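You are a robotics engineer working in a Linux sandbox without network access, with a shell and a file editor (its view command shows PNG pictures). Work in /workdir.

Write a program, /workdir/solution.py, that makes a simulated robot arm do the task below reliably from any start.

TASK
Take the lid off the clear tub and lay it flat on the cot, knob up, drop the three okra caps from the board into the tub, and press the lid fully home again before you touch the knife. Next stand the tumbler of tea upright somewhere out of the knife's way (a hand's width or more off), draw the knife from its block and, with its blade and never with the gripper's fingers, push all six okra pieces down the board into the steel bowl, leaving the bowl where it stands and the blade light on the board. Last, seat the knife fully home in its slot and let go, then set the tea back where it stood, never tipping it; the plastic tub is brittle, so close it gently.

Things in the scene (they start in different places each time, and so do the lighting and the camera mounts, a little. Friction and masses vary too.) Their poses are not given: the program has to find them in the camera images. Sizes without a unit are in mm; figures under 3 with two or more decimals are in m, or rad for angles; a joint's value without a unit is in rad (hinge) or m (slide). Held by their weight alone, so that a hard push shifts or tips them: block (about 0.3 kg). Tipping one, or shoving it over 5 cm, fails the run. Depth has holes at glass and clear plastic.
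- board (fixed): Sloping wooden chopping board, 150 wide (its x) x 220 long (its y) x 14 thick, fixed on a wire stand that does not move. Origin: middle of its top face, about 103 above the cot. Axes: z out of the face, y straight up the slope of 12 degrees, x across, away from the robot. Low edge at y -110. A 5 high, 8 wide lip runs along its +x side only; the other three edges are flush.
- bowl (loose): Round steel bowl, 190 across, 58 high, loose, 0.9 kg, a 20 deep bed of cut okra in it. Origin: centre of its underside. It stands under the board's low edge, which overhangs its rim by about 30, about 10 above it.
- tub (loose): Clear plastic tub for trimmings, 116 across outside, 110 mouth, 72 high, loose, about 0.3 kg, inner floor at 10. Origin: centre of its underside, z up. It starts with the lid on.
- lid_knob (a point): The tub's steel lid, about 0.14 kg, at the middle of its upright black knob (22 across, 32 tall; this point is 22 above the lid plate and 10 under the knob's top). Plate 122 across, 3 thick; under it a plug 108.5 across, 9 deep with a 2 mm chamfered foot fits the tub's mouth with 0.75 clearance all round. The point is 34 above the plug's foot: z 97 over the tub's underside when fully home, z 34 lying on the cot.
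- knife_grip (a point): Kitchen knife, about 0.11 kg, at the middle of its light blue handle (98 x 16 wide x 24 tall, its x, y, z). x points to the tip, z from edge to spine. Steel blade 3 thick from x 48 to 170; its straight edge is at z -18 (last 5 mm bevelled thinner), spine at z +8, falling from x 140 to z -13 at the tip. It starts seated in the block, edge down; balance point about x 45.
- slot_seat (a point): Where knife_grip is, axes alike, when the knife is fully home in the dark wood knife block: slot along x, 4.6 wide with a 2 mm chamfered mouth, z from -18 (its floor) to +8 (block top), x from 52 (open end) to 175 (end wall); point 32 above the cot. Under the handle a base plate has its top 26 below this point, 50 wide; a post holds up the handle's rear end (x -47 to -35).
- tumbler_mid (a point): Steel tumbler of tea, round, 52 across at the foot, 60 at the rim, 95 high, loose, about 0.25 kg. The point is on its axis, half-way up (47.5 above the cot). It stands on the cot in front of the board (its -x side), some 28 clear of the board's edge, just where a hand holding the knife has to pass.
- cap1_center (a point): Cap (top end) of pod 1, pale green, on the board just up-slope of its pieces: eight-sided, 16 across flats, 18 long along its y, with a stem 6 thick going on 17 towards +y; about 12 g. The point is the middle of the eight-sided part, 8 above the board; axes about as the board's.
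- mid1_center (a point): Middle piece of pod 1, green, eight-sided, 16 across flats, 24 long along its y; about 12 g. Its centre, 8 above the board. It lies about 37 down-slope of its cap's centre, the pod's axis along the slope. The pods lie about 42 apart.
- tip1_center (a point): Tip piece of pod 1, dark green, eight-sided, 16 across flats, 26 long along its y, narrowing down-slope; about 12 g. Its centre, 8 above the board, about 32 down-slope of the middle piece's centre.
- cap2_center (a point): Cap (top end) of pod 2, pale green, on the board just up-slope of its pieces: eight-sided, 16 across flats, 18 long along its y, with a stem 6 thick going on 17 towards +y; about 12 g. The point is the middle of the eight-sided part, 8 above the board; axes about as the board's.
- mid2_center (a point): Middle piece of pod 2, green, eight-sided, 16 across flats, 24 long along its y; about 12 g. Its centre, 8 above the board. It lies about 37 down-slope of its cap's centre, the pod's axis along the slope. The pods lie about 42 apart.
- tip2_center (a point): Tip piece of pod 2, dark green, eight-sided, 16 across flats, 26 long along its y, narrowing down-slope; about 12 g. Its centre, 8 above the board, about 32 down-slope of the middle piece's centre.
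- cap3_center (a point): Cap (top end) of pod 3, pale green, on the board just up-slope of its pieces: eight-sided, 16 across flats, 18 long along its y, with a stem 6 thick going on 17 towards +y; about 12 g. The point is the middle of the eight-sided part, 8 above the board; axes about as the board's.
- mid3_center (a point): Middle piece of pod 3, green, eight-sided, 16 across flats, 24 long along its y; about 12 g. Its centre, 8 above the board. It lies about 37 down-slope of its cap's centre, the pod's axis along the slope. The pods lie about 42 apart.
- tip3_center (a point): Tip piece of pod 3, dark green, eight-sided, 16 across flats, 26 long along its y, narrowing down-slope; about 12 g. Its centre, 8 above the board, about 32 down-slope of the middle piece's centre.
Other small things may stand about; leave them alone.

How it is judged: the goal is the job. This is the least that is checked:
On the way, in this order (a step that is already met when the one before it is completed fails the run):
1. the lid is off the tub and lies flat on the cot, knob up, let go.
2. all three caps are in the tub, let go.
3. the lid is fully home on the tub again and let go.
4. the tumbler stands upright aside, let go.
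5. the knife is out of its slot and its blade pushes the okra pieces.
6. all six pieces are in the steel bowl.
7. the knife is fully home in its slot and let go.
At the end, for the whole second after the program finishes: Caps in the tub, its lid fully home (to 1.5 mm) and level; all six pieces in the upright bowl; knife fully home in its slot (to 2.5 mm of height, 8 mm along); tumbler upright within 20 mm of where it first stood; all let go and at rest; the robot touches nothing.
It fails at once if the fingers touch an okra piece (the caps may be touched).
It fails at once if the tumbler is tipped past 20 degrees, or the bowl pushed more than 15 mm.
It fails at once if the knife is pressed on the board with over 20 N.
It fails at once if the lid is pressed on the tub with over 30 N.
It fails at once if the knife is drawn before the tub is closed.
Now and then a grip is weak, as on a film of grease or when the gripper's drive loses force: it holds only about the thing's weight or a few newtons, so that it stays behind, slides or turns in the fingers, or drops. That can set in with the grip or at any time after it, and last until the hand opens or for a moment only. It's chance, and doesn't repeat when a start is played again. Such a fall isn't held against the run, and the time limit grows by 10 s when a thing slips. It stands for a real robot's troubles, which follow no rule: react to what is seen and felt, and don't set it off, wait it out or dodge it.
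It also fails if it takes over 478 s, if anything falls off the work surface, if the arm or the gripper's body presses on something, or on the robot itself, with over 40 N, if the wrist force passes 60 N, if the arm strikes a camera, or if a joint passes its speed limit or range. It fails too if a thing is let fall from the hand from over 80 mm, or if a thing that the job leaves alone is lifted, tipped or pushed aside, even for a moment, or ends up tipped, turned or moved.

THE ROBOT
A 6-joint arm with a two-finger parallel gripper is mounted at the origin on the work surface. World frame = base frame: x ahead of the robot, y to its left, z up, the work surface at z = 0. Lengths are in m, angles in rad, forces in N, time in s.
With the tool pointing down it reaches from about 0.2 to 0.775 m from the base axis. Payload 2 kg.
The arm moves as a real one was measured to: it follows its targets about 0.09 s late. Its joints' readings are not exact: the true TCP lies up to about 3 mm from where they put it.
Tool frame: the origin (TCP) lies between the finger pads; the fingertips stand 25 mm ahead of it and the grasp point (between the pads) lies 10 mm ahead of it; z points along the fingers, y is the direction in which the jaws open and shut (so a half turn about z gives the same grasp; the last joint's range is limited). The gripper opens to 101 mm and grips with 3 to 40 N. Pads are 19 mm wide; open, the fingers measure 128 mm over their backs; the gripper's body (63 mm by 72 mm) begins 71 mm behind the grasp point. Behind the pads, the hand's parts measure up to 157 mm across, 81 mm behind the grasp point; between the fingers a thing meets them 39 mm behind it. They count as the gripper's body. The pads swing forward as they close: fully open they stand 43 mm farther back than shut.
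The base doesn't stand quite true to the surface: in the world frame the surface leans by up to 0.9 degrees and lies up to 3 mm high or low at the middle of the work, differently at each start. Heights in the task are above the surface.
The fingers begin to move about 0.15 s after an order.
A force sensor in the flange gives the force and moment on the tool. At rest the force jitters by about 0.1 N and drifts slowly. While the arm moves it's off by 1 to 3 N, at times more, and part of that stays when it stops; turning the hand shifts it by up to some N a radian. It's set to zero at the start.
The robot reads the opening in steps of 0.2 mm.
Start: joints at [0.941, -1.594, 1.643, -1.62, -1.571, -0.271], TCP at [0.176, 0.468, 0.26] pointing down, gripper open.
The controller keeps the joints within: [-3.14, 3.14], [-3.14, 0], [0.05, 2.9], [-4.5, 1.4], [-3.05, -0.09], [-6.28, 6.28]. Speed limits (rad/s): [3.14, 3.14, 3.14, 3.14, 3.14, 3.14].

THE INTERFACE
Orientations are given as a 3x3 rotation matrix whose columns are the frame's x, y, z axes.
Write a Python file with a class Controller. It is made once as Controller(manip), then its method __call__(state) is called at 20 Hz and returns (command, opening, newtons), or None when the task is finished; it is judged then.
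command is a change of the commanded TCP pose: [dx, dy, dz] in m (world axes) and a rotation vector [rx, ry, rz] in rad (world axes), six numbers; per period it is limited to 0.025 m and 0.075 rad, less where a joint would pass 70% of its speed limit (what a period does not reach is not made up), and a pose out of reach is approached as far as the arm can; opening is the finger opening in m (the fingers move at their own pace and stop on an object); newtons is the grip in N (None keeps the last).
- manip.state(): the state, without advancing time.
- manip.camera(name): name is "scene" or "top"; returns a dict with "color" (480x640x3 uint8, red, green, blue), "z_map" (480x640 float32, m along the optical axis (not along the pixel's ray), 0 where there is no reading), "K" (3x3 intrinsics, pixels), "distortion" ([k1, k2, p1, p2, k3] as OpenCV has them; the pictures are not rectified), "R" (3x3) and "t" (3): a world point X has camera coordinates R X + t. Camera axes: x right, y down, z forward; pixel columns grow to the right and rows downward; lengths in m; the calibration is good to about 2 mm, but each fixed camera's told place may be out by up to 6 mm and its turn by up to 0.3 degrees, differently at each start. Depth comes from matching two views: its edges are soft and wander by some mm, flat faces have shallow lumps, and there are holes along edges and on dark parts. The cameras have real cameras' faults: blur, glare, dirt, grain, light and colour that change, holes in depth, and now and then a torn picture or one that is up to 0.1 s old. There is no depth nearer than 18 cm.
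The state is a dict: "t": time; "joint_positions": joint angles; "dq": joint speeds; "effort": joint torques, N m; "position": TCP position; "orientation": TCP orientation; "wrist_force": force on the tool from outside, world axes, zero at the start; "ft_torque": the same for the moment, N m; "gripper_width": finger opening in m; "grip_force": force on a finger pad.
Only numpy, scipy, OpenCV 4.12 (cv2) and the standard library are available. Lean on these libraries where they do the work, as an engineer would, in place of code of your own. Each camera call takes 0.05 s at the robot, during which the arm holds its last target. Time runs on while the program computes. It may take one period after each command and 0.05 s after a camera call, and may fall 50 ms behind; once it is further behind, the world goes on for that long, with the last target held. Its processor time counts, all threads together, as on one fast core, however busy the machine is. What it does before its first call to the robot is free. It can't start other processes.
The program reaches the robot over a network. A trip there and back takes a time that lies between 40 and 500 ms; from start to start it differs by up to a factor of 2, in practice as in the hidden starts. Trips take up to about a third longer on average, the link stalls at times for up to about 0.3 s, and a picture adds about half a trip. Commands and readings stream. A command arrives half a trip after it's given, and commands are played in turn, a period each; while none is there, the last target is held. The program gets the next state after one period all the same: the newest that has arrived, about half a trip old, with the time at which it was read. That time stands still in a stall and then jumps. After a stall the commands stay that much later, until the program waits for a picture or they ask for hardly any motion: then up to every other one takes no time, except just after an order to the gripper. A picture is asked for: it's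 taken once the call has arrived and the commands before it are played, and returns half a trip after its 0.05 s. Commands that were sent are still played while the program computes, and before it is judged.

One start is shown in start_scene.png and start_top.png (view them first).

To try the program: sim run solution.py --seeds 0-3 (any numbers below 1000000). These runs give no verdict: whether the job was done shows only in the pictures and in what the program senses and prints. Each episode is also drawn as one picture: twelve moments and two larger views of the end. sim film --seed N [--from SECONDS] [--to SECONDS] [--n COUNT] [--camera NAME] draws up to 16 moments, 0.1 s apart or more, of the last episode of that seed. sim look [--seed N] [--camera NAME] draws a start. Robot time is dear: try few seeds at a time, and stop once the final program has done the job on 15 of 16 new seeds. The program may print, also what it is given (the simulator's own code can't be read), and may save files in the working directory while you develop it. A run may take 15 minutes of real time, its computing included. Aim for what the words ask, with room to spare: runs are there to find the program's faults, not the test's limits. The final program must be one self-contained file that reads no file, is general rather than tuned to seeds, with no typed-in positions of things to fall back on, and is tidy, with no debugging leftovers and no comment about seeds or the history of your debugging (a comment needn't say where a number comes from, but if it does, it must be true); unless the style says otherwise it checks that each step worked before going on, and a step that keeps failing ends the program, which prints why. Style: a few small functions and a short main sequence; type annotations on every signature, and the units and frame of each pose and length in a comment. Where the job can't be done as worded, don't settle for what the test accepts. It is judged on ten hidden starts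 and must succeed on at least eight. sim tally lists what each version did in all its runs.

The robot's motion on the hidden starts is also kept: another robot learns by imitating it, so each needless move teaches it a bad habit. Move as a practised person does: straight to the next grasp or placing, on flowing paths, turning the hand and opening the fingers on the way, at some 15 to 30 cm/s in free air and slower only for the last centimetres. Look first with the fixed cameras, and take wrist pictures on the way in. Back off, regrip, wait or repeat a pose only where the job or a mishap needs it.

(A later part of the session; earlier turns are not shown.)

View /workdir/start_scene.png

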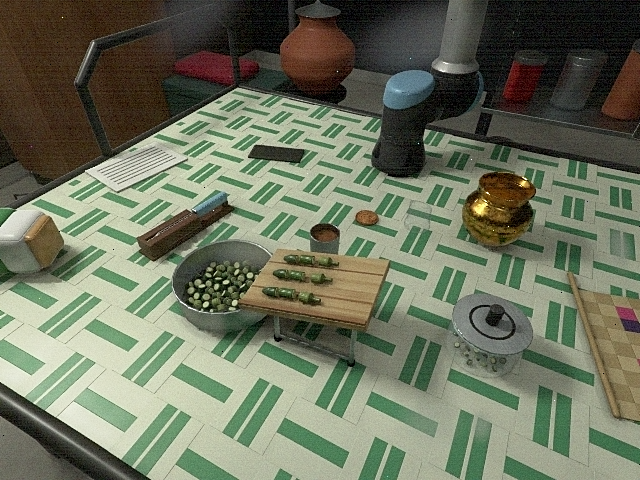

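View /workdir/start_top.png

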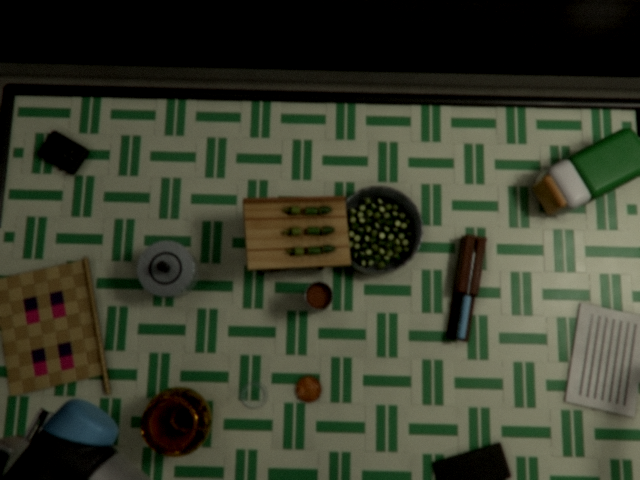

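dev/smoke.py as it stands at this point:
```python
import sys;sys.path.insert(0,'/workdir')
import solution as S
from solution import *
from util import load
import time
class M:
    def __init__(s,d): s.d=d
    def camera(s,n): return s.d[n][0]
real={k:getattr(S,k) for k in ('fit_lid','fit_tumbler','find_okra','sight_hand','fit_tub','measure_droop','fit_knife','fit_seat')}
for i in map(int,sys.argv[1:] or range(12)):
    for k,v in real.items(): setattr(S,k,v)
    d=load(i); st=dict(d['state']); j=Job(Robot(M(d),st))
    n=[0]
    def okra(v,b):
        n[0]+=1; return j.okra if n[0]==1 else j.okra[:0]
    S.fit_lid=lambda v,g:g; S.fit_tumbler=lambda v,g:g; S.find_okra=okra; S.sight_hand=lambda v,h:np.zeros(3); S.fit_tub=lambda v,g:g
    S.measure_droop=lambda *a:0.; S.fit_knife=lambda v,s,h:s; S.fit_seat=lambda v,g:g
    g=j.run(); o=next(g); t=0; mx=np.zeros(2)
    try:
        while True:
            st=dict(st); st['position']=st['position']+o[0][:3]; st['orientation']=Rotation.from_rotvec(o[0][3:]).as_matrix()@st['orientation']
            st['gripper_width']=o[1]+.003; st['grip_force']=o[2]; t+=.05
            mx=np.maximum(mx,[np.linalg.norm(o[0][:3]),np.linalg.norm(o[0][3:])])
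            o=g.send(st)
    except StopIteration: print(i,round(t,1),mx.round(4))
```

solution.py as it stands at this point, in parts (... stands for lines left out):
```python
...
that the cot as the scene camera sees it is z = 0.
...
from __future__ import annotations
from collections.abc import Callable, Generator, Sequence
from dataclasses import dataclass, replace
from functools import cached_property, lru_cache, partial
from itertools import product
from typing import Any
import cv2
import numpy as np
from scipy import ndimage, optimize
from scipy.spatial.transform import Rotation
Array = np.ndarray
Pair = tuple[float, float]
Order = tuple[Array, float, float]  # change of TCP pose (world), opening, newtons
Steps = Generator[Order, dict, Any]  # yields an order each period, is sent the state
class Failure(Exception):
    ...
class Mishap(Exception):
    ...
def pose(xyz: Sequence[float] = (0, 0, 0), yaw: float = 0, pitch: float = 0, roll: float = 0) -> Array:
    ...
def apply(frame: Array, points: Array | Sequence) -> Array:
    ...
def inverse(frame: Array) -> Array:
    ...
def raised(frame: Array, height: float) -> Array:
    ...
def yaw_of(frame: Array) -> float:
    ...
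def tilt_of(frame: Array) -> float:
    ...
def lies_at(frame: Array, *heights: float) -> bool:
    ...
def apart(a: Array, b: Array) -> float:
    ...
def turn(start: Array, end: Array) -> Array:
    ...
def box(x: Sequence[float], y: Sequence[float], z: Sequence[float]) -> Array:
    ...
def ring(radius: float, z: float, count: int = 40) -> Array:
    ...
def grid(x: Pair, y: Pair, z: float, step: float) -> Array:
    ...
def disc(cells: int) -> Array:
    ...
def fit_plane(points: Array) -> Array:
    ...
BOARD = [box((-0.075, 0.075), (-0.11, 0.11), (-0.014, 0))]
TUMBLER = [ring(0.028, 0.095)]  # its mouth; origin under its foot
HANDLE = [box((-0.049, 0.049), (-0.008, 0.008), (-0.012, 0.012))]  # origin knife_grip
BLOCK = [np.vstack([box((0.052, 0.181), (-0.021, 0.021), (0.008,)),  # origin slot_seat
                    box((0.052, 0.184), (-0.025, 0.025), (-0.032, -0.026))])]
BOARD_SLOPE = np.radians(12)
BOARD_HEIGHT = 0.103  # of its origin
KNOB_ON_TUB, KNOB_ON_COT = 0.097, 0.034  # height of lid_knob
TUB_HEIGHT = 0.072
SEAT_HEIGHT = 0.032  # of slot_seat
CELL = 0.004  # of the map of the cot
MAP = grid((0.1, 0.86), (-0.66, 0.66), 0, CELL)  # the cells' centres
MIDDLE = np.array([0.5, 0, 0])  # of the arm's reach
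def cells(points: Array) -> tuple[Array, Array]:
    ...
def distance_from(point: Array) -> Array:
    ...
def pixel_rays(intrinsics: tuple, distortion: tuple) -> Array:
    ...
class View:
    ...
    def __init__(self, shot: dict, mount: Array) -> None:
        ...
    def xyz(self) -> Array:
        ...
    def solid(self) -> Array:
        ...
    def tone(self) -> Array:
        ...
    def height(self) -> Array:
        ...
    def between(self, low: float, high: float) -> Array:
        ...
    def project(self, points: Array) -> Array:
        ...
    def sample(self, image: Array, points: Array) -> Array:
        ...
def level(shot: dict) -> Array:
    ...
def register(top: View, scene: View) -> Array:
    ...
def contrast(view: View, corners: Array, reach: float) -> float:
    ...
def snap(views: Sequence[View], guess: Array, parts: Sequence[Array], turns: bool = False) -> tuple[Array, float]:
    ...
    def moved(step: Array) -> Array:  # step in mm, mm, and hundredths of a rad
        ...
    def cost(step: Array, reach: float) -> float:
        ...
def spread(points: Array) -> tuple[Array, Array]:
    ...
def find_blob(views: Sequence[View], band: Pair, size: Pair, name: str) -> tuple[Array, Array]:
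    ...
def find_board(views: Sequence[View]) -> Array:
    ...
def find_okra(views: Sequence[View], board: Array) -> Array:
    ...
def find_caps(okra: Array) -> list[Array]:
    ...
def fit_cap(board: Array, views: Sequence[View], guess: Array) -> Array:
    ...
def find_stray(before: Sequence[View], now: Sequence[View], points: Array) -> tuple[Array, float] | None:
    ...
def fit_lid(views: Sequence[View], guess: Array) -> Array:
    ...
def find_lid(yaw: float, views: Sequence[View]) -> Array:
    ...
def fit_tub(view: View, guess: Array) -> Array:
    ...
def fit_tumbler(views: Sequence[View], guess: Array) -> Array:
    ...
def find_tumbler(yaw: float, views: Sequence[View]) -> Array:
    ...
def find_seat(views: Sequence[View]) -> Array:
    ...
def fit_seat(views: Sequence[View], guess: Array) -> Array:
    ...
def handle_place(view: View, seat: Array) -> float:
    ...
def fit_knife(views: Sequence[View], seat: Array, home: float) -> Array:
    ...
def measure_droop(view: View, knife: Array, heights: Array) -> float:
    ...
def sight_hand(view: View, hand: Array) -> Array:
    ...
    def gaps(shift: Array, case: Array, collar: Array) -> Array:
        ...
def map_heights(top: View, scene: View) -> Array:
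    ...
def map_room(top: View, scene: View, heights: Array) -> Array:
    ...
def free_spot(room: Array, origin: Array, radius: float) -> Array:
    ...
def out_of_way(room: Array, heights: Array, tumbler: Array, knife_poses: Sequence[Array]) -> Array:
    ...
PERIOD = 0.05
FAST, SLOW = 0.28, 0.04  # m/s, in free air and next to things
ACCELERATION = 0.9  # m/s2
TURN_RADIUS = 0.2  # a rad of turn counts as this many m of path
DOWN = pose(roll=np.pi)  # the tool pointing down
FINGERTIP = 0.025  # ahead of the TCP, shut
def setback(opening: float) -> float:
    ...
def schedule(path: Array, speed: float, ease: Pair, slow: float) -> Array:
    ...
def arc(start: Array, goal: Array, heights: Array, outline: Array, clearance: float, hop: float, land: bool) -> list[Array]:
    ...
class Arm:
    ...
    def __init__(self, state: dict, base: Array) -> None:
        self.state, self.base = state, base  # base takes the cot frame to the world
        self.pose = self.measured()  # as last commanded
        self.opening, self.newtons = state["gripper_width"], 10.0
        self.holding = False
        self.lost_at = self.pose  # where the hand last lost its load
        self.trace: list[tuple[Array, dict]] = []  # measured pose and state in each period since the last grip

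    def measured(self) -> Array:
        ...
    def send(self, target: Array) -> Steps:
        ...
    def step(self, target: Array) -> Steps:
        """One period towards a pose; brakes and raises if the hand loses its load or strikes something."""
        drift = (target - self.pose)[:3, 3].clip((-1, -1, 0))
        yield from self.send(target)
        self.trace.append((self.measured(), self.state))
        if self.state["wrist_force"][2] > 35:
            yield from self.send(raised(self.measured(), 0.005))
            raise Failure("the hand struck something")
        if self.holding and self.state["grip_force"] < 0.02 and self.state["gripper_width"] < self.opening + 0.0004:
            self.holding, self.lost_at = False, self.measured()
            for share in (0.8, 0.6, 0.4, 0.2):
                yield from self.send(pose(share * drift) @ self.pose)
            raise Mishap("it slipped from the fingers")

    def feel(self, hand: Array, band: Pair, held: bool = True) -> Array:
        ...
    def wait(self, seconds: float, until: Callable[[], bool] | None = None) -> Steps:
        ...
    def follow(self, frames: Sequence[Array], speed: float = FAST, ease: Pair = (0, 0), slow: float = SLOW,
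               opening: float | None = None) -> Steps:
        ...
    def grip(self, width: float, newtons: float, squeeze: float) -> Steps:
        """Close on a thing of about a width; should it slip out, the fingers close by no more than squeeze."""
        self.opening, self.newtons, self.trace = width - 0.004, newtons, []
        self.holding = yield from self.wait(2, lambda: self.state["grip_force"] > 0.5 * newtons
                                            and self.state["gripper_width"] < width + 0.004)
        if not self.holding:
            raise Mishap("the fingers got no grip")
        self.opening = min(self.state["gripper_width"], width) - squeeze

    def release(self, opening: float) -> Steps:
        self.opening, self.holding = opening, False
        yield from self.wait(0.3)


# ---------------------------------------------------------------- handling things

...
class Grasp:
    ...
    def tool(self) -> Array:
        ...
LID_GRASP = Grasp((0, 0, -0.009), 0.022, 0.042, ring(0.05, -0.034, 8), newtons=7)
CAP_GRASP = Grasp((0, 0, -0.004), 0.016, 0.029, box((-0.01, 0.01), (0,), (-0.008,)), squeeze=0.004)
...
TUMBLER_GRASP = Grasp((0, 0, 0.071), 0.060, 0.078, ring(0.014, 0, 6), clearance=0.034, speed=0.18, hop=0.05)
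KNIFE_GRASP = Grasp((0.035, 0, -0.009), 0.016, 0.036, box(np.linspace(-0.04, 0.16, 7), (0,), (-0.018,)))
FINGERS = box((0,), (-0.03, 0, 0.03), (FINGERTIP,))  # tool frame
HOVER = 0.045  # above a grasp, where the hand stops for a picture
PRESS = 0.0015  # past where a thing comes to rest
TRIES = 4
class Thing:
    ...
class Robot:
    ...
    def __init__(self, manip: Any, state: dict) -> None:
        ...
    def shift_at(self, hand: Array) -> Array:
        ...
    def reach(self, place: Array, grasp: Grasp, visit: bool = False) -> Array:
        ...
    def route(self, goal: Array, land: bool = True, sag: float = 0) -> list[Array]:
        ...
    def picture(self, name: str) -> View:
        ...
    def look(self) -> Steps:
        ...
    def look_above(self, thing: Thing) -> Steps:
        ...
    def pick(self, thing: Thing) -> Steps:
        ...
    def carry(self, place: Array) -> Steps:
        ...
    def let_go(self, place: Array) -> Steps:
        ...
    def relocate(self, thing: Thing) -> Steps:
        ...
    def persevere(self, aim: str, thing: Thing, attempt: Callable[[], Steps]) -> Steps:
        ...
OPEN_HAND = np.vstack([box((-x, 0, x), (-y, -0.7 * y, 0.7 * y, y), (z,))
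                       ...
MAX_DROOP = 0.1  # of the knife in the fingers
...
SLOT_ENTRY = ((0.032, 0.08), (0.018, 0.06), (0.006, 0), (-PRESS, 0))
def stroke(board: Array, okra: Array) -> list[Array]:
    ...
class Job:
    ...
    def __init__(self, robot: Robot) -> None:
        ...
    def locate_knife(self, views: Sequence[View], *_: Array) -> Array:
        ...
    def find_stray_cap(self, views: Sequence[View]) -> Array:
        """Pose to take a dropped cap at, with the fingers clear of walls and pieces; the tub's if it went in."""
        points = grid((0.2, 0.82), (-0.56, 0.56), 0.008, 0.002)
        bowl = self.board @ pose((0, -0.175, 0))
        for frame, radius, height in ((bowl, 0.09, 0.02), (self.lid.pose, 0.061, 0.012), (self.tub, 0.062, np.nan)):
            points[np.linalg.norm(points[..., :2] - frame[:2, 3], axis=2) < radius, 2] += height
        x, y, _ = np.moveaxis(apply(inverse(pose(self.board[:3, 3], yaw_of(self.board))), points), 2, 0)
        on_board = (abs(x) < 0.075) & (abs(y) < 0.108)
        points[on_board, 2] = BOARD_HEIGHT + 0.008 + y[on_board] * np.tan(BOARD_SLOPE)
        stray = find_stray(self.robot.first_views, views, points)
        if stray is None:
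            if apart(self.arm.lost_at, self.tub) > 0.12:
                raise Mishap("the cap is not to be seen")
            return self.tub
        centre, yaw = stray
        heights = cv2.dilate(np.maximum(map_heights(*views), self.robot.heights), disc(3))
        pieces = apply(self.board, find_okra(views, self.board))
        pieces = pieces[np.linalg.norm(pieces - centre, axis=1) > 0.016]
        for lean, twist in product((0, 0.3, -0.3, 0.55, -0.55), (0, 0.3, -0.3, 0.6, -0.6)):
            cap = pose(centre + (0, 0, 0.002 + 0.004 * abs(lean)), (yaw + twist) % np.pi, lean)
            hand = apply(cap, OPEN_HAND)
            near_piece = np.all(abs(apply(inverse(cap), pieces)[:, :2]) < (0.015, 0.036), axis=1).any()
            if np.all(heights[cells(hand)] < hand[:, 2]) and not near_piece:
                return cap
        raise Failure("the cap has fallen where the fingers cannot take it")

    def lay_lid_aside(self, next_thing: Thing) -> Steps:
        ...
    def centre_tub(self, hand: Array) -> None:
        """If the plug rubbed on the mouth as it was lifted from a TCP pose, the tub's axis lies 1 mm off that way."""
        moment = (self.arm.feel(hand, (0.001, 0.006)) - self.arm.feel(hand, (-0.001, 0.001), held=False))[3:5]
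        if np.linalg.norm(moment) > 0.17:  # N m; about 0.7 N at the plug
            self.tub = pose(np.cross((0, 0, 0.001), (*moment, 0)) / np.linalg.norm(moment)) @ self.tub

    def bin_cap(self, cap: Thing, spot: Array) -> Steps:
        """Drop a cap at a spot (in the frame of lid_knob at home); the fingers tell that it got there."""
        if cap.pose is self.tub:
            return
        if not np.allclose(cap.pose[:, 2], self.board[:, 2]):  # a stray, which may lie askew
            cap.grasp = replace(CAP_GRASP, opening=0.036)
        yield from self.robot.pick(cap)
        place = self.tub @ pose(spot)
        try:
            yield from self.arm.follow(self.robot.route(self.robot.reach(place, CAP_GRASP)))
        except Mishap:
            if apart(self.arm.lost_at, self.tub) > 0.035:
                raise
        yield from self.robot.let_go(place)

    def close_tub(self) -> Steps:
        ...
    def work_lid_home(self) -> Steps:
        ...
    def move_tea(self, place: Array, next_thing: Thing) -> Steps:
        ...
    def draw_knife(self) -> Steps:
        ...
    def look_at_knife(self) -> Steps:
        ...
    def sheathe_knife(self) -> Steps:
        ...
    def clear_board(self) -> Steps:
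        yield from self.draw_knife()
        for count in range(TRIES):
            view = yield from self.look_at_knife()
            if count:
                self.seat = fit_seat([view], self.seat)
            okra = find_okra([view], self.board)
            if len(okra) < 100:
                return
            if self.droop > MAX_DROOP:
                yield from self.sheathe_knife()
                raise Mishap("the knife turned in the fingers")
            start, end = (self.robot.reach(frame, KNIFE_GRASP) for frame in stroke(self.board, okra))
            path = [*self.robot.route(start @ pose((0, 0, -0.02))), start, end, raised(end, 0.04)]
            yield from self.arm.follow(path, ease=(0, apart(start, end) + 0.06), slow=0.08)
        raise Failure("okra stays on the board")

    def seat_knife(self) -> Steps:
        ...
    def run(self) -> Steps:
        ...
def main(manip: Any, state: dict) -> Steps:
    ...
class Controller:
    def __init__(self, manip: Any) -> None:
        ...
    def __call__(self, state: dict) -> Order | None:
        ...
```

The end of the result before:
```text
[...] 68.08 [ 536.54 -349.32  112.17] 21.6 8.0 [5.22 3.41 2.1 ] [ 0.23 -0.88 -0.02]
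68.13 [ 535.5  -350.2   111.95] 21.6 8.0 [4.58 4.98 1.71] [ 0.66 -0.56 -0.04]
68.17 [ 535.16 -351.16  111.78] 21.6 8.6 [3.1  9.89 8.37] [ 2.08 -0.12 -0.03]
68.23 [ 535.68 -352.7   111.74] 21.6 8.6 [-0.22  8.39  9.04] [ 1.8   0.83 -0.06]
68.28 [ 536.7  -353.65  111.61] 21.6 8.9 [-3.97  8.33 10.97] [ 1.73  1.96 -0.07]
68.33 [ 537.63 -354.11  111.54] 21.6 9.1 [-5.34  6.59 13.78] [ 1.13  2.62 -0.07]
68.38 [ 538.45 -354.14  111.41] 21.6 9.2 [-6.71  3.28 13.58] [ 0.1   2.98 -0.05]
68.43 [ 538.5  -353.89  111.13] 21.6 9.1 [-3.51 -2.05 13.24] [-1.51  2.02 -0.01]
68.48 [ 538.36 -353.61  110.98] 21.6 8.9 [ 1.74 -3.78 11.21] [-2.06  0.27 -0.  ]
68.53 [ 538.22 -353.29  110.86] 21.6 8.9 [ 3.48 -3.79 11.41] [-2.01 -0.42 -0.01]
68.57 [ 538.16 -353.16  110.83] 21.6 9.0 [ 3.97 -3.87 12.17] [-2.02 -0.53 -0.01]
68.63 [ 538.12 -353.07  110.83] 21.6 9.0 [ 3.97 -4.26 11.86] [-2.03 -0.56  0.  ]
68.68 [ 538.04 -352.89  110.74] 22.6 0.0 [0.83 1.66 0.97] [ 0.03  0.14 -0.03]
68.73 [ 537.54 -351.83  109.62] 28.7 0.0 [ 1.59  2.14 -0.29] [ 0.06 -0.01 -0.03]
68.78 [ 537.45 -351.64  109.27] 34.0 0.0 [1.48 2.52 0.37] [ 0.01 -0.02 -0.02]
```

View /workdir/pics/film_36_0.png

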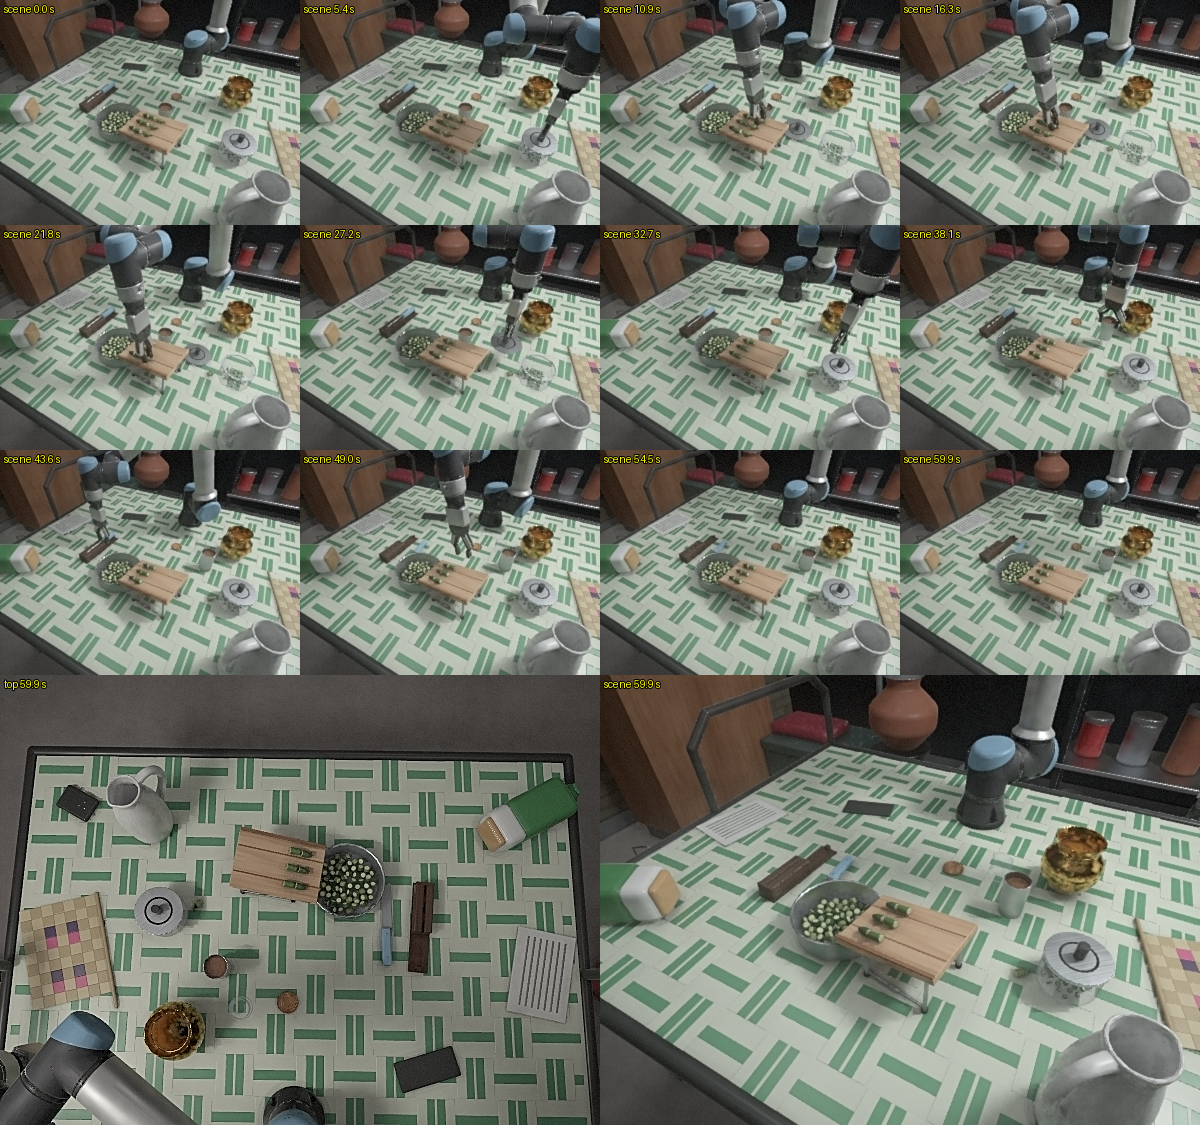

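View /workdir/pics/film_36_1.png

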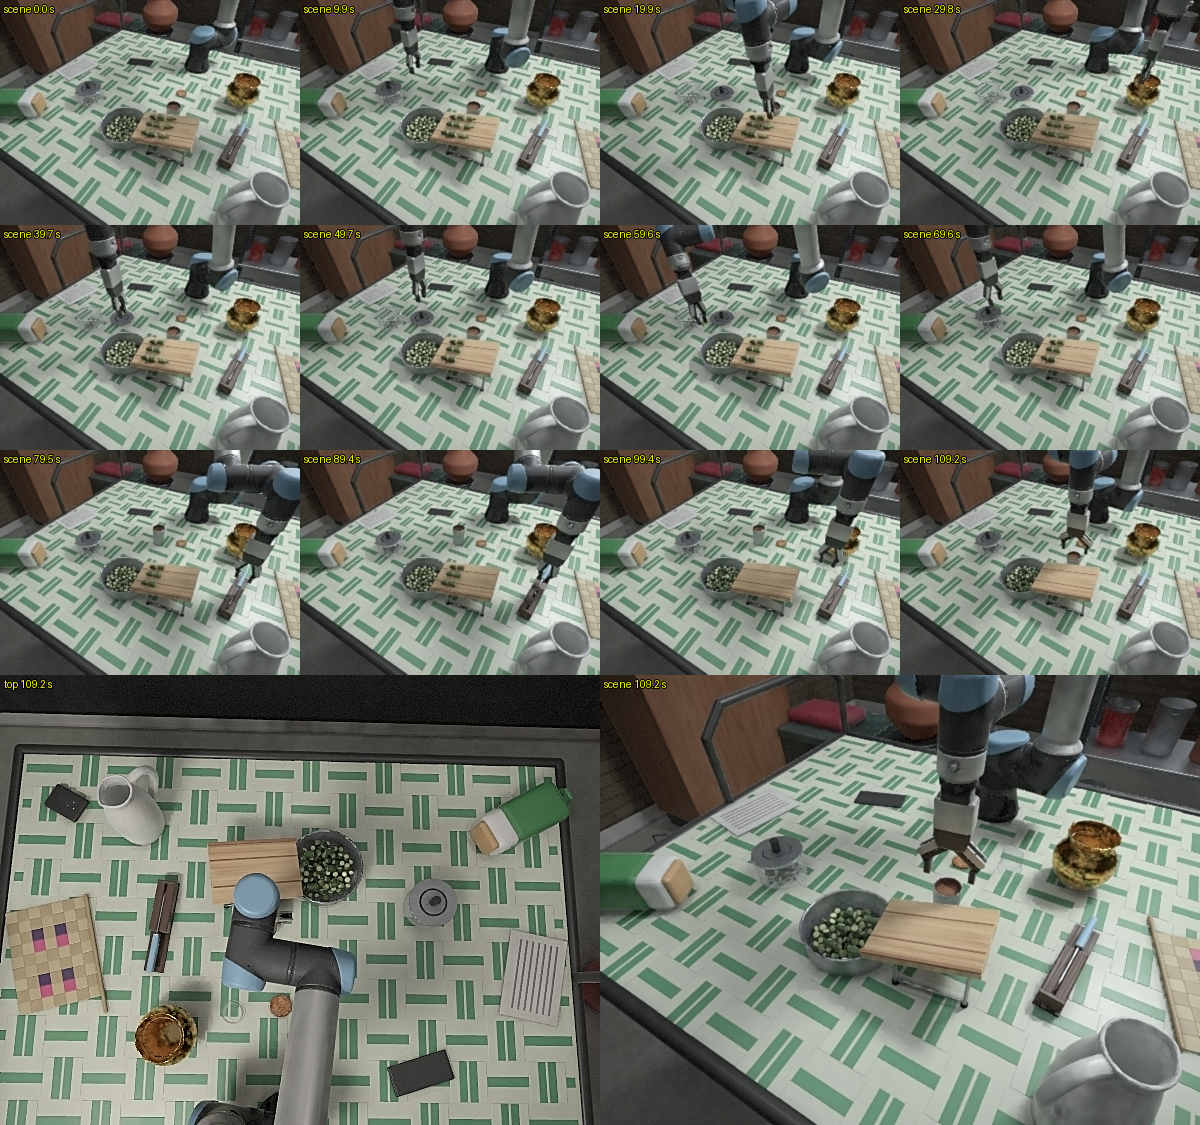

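```bash
cd /workdir; python3 - <<'EOF'
s=open('solution.py').read()
def rep(a,b):
    global s
    assert s.count(a)==1,(s.count(a),a); s=s.replace(a,b)
rep('''        self.holding = False
        self.lost_at = self.pose  # where the hand last lost its load
''','''        self.holding = False
        self.empty_width = 0.0  # the opening that tells that the load is gone
        self.last_felt = self.pose  # where the fingers last felt a load
''')
rep('''        if self.holding and self.state["grip_force"] < 0.02 and self.state["gripper_width"] < self.opening + 0.0004:
            self.holding, self.lost_at = False, self.measured()
''','''        if self.state["grip_force"] > 0.02:
            self.last_felt = self.measured()
        elif self.holding and self.state["gripper_width"] < self.empty_width:
            self.holding = False
''')
rep('''        self.opening = min(self.state["gripper_width"], width) - squeeze

    def release(self, opening: float) -> Steps:
        self.opening, self.holding = opening, False
        yield from self.wait(0.3)
''','''        self.opening = min(self.state["gripper_width"], width) - squeeze
        self.empty_width = self.opening + 0.0004

    def release(self, opening: float) -> Steps:
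        """Open the fingers. The readings lag, so a slip on the last of the way may only show now."""
        self.opening = opening
        yield from self.wait(0.3)
        self.holding = False
''')
s=s.replace("self.arm.lost_at","self.arm.last_felt")
rep('''            yield from self.arm.follow(self.robot.route(self.robot.reach(place, CAP_GRASP)))
        except Mishap:
            if apart(self.arm.last_felt, self.tub) > 0.035:
                raise
        yield from self.robot.let_go(place)
''','''            yield from self.arm.follow(self.robot.route(self.robot.reach(place, CAP_GRASP)))
            yield from self.robot.let_go(place)
        except Mishap:
            self.robot.held = None
            if apart(self.arm.last_felt, self.tub) > 0.03:
                raise
''')
rep('''        if np.linalg.norm(moment) > 0.17:  # N m; about 0.7 N at the plug
''','''        self.tub = self.lid.pose
        if np.linalg.norm(moment) > 0.17:  # N m; about 0.7 N at the plug
''')
rep('''            if self.droop > MAX_DROOP:
                yield from self.sheathe_knife()
                raise Mishap("the knife turned in the fingers")
''','''            if self.droop > MAX_DROOP or self.arm.state["grip_force"] < 0.5 * KNIFE_GRASP.newtons:
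                yield from self.sheathe_knife()
                raise Mishap("the knife is loose in the fingers")
''')
open('solution.py','w').write(s)
EOF
cd dev; python3 smoke.py 0 1; cat plot.py | head -30; python3 plot.py 4705 62 109
```

View /workdir/pics/p.png

```text
Done: every step was checked.
0 51.2 [0.014  0.0502]
Done: every step was checked.
1 50.8 [0.014  0.0525]
import sys;sys.path.insert(0,'/workdir')
from solution import *
import pickle
d=pickle.load(open(f'/workdir/data/run_{sys.argv[1]}.pkl','rb'));L=d['log'];B=inverse(d['job']['base'])
t=np.array([l['state']['t'] for l in L]);P=apply(B,[l['state']['position'] for l in L]);F=np.array([l['state']['wrist_force'] for l in L])
w=np.array([l['state']['gripper_width'] for l in L]);g=np.array([l['state']['grip_force'] for l in L])
v=np.r_[0,np.linalg.norm(np.diff(P,axis=0),axis=1)/np.maximum(np.diff(t),.03)]
t0,t1=(float(sys.argv[2]),float(sys.argv[3])) if len(sys.argv)>2 else (0,t[-1])
W=1900;rows=[]
for name,ys,lo,hi,st in(('z (r), speed (b)',[P[:,2],None,v],0,.35,.05),('F xyz',F.T,-10,25,5),('width mm (r), grip N (b)',[w*1e3,None,g],0,80,10)):
    im=np.full((330,W,3),255,np.uint8)
    X=lambda a:((a-t0)/(t1-t0)*(W-40)+35);Y=lambda a:(320-(a-lo)/(hi-lo)*310)
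    for y in np.arange(lo,hi+1e-6,st): cv2.line(im,(35,int(Y(y))),(W,int(Y(y))),(220,220,220));cv2.putText(im,f'{y:g}',(0,int(Y(y))),0,.4,(0,0,0))
    for x in np.arange(np.ceil(t0),t1,2 if t1-t0<80 else 5): cv2.line(im,(int(X(x)),0),(int(X(x)),330),(220,220,220));cv2.putText(im,f'{x:g}',(int(X(x)),328),0,.4,(0,0,0))
    for y,c in zip(ys,((0,0,220),(0,150,0),(220,0,0))):
        if y is not None: cv2.polylines(im,[np.c_[X(t),Y(y)].astype(np.int32)],False,c,1,cv2.LINE_AA)
    cv2.putText(im,name,(50,15),0,.5,(0,0,0));rows.append(im)
im=np.full((420,W,3),255,np.uint8);m=(t>=t0)&(t<=t1)
cv2.polylines(im,[np.c_[600-P[m,1]*1200,410-P[m,2]*1200].astype(np.int32)],False,(0,0,0),1,cv2.LINE_AA)
cv2.polylines(im,[np.c_[1500-P[m,1]*700,510-P[m,0]*700].astype(np.int32)],False,(0,0,0),1,cv2.LINE_AA)
cv2.imwrite('/workdir/pics/p.png',np.vstack(rows+[im]))
np.set_printoptions(precision=1,suppress=True)
for p,o in d['job']['sightings']: print(p*1e3,o*1e3)
print('cpu',[(round(l['state']['t'],1),round(l['cpu'],2)) for l in L if l['cpu']>.05])
[ 543.7 -352.5  156.1] [ 6.2  2.1 -5.5]
[ 440.1 -256.5  170. ] [ 5.2  2.2 -5. ]
[562.3  72.3 181.2] [ 4.6 -0.1 -3.7]
[ 536.7 -322.4  170. ] [ 5.6  2.1 -5. ]
[ 548.7 -368.8  170. ] [ 5.9  2.5 -5.5]
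[475.9  62.4 133.6] [ 4.3  0.5 -3.5]
[444.2 333.1  95.5] [ 3.2 -1.  -2.5]
[445.4 334.4  94.4] [ 3.  -0.4 -2.5]
[506.7 135.6 192. ] [ 3.6  0.4 -4. ]
[445.4 334.4  94.4] [ 3.1 -0.5 -2.5]
[545.6 -46.1 157.7] [ 4.7  1.  -4.5]
[331.2 -85.2 134.1] [ 5.2  0.7 -5. ]
[476.2  61.9 133.4] [ 4.   0.2 -4. ]
cpu [(0.0, 1.15), (5.3, 0.18), (9.4, 0.25), (17.2, 0.26), (22.2, 0.32), (26.8, 0.76), (47.7, 0.26), (52.4, 0.96), (60.6, 0.05), (71.3, 0.35), (79.1, 0.46), (82.3, 0.59), (84.8, 0.61), (89.0, 0.4), (93.9, 0.5), (100.8, 0.65)]
```

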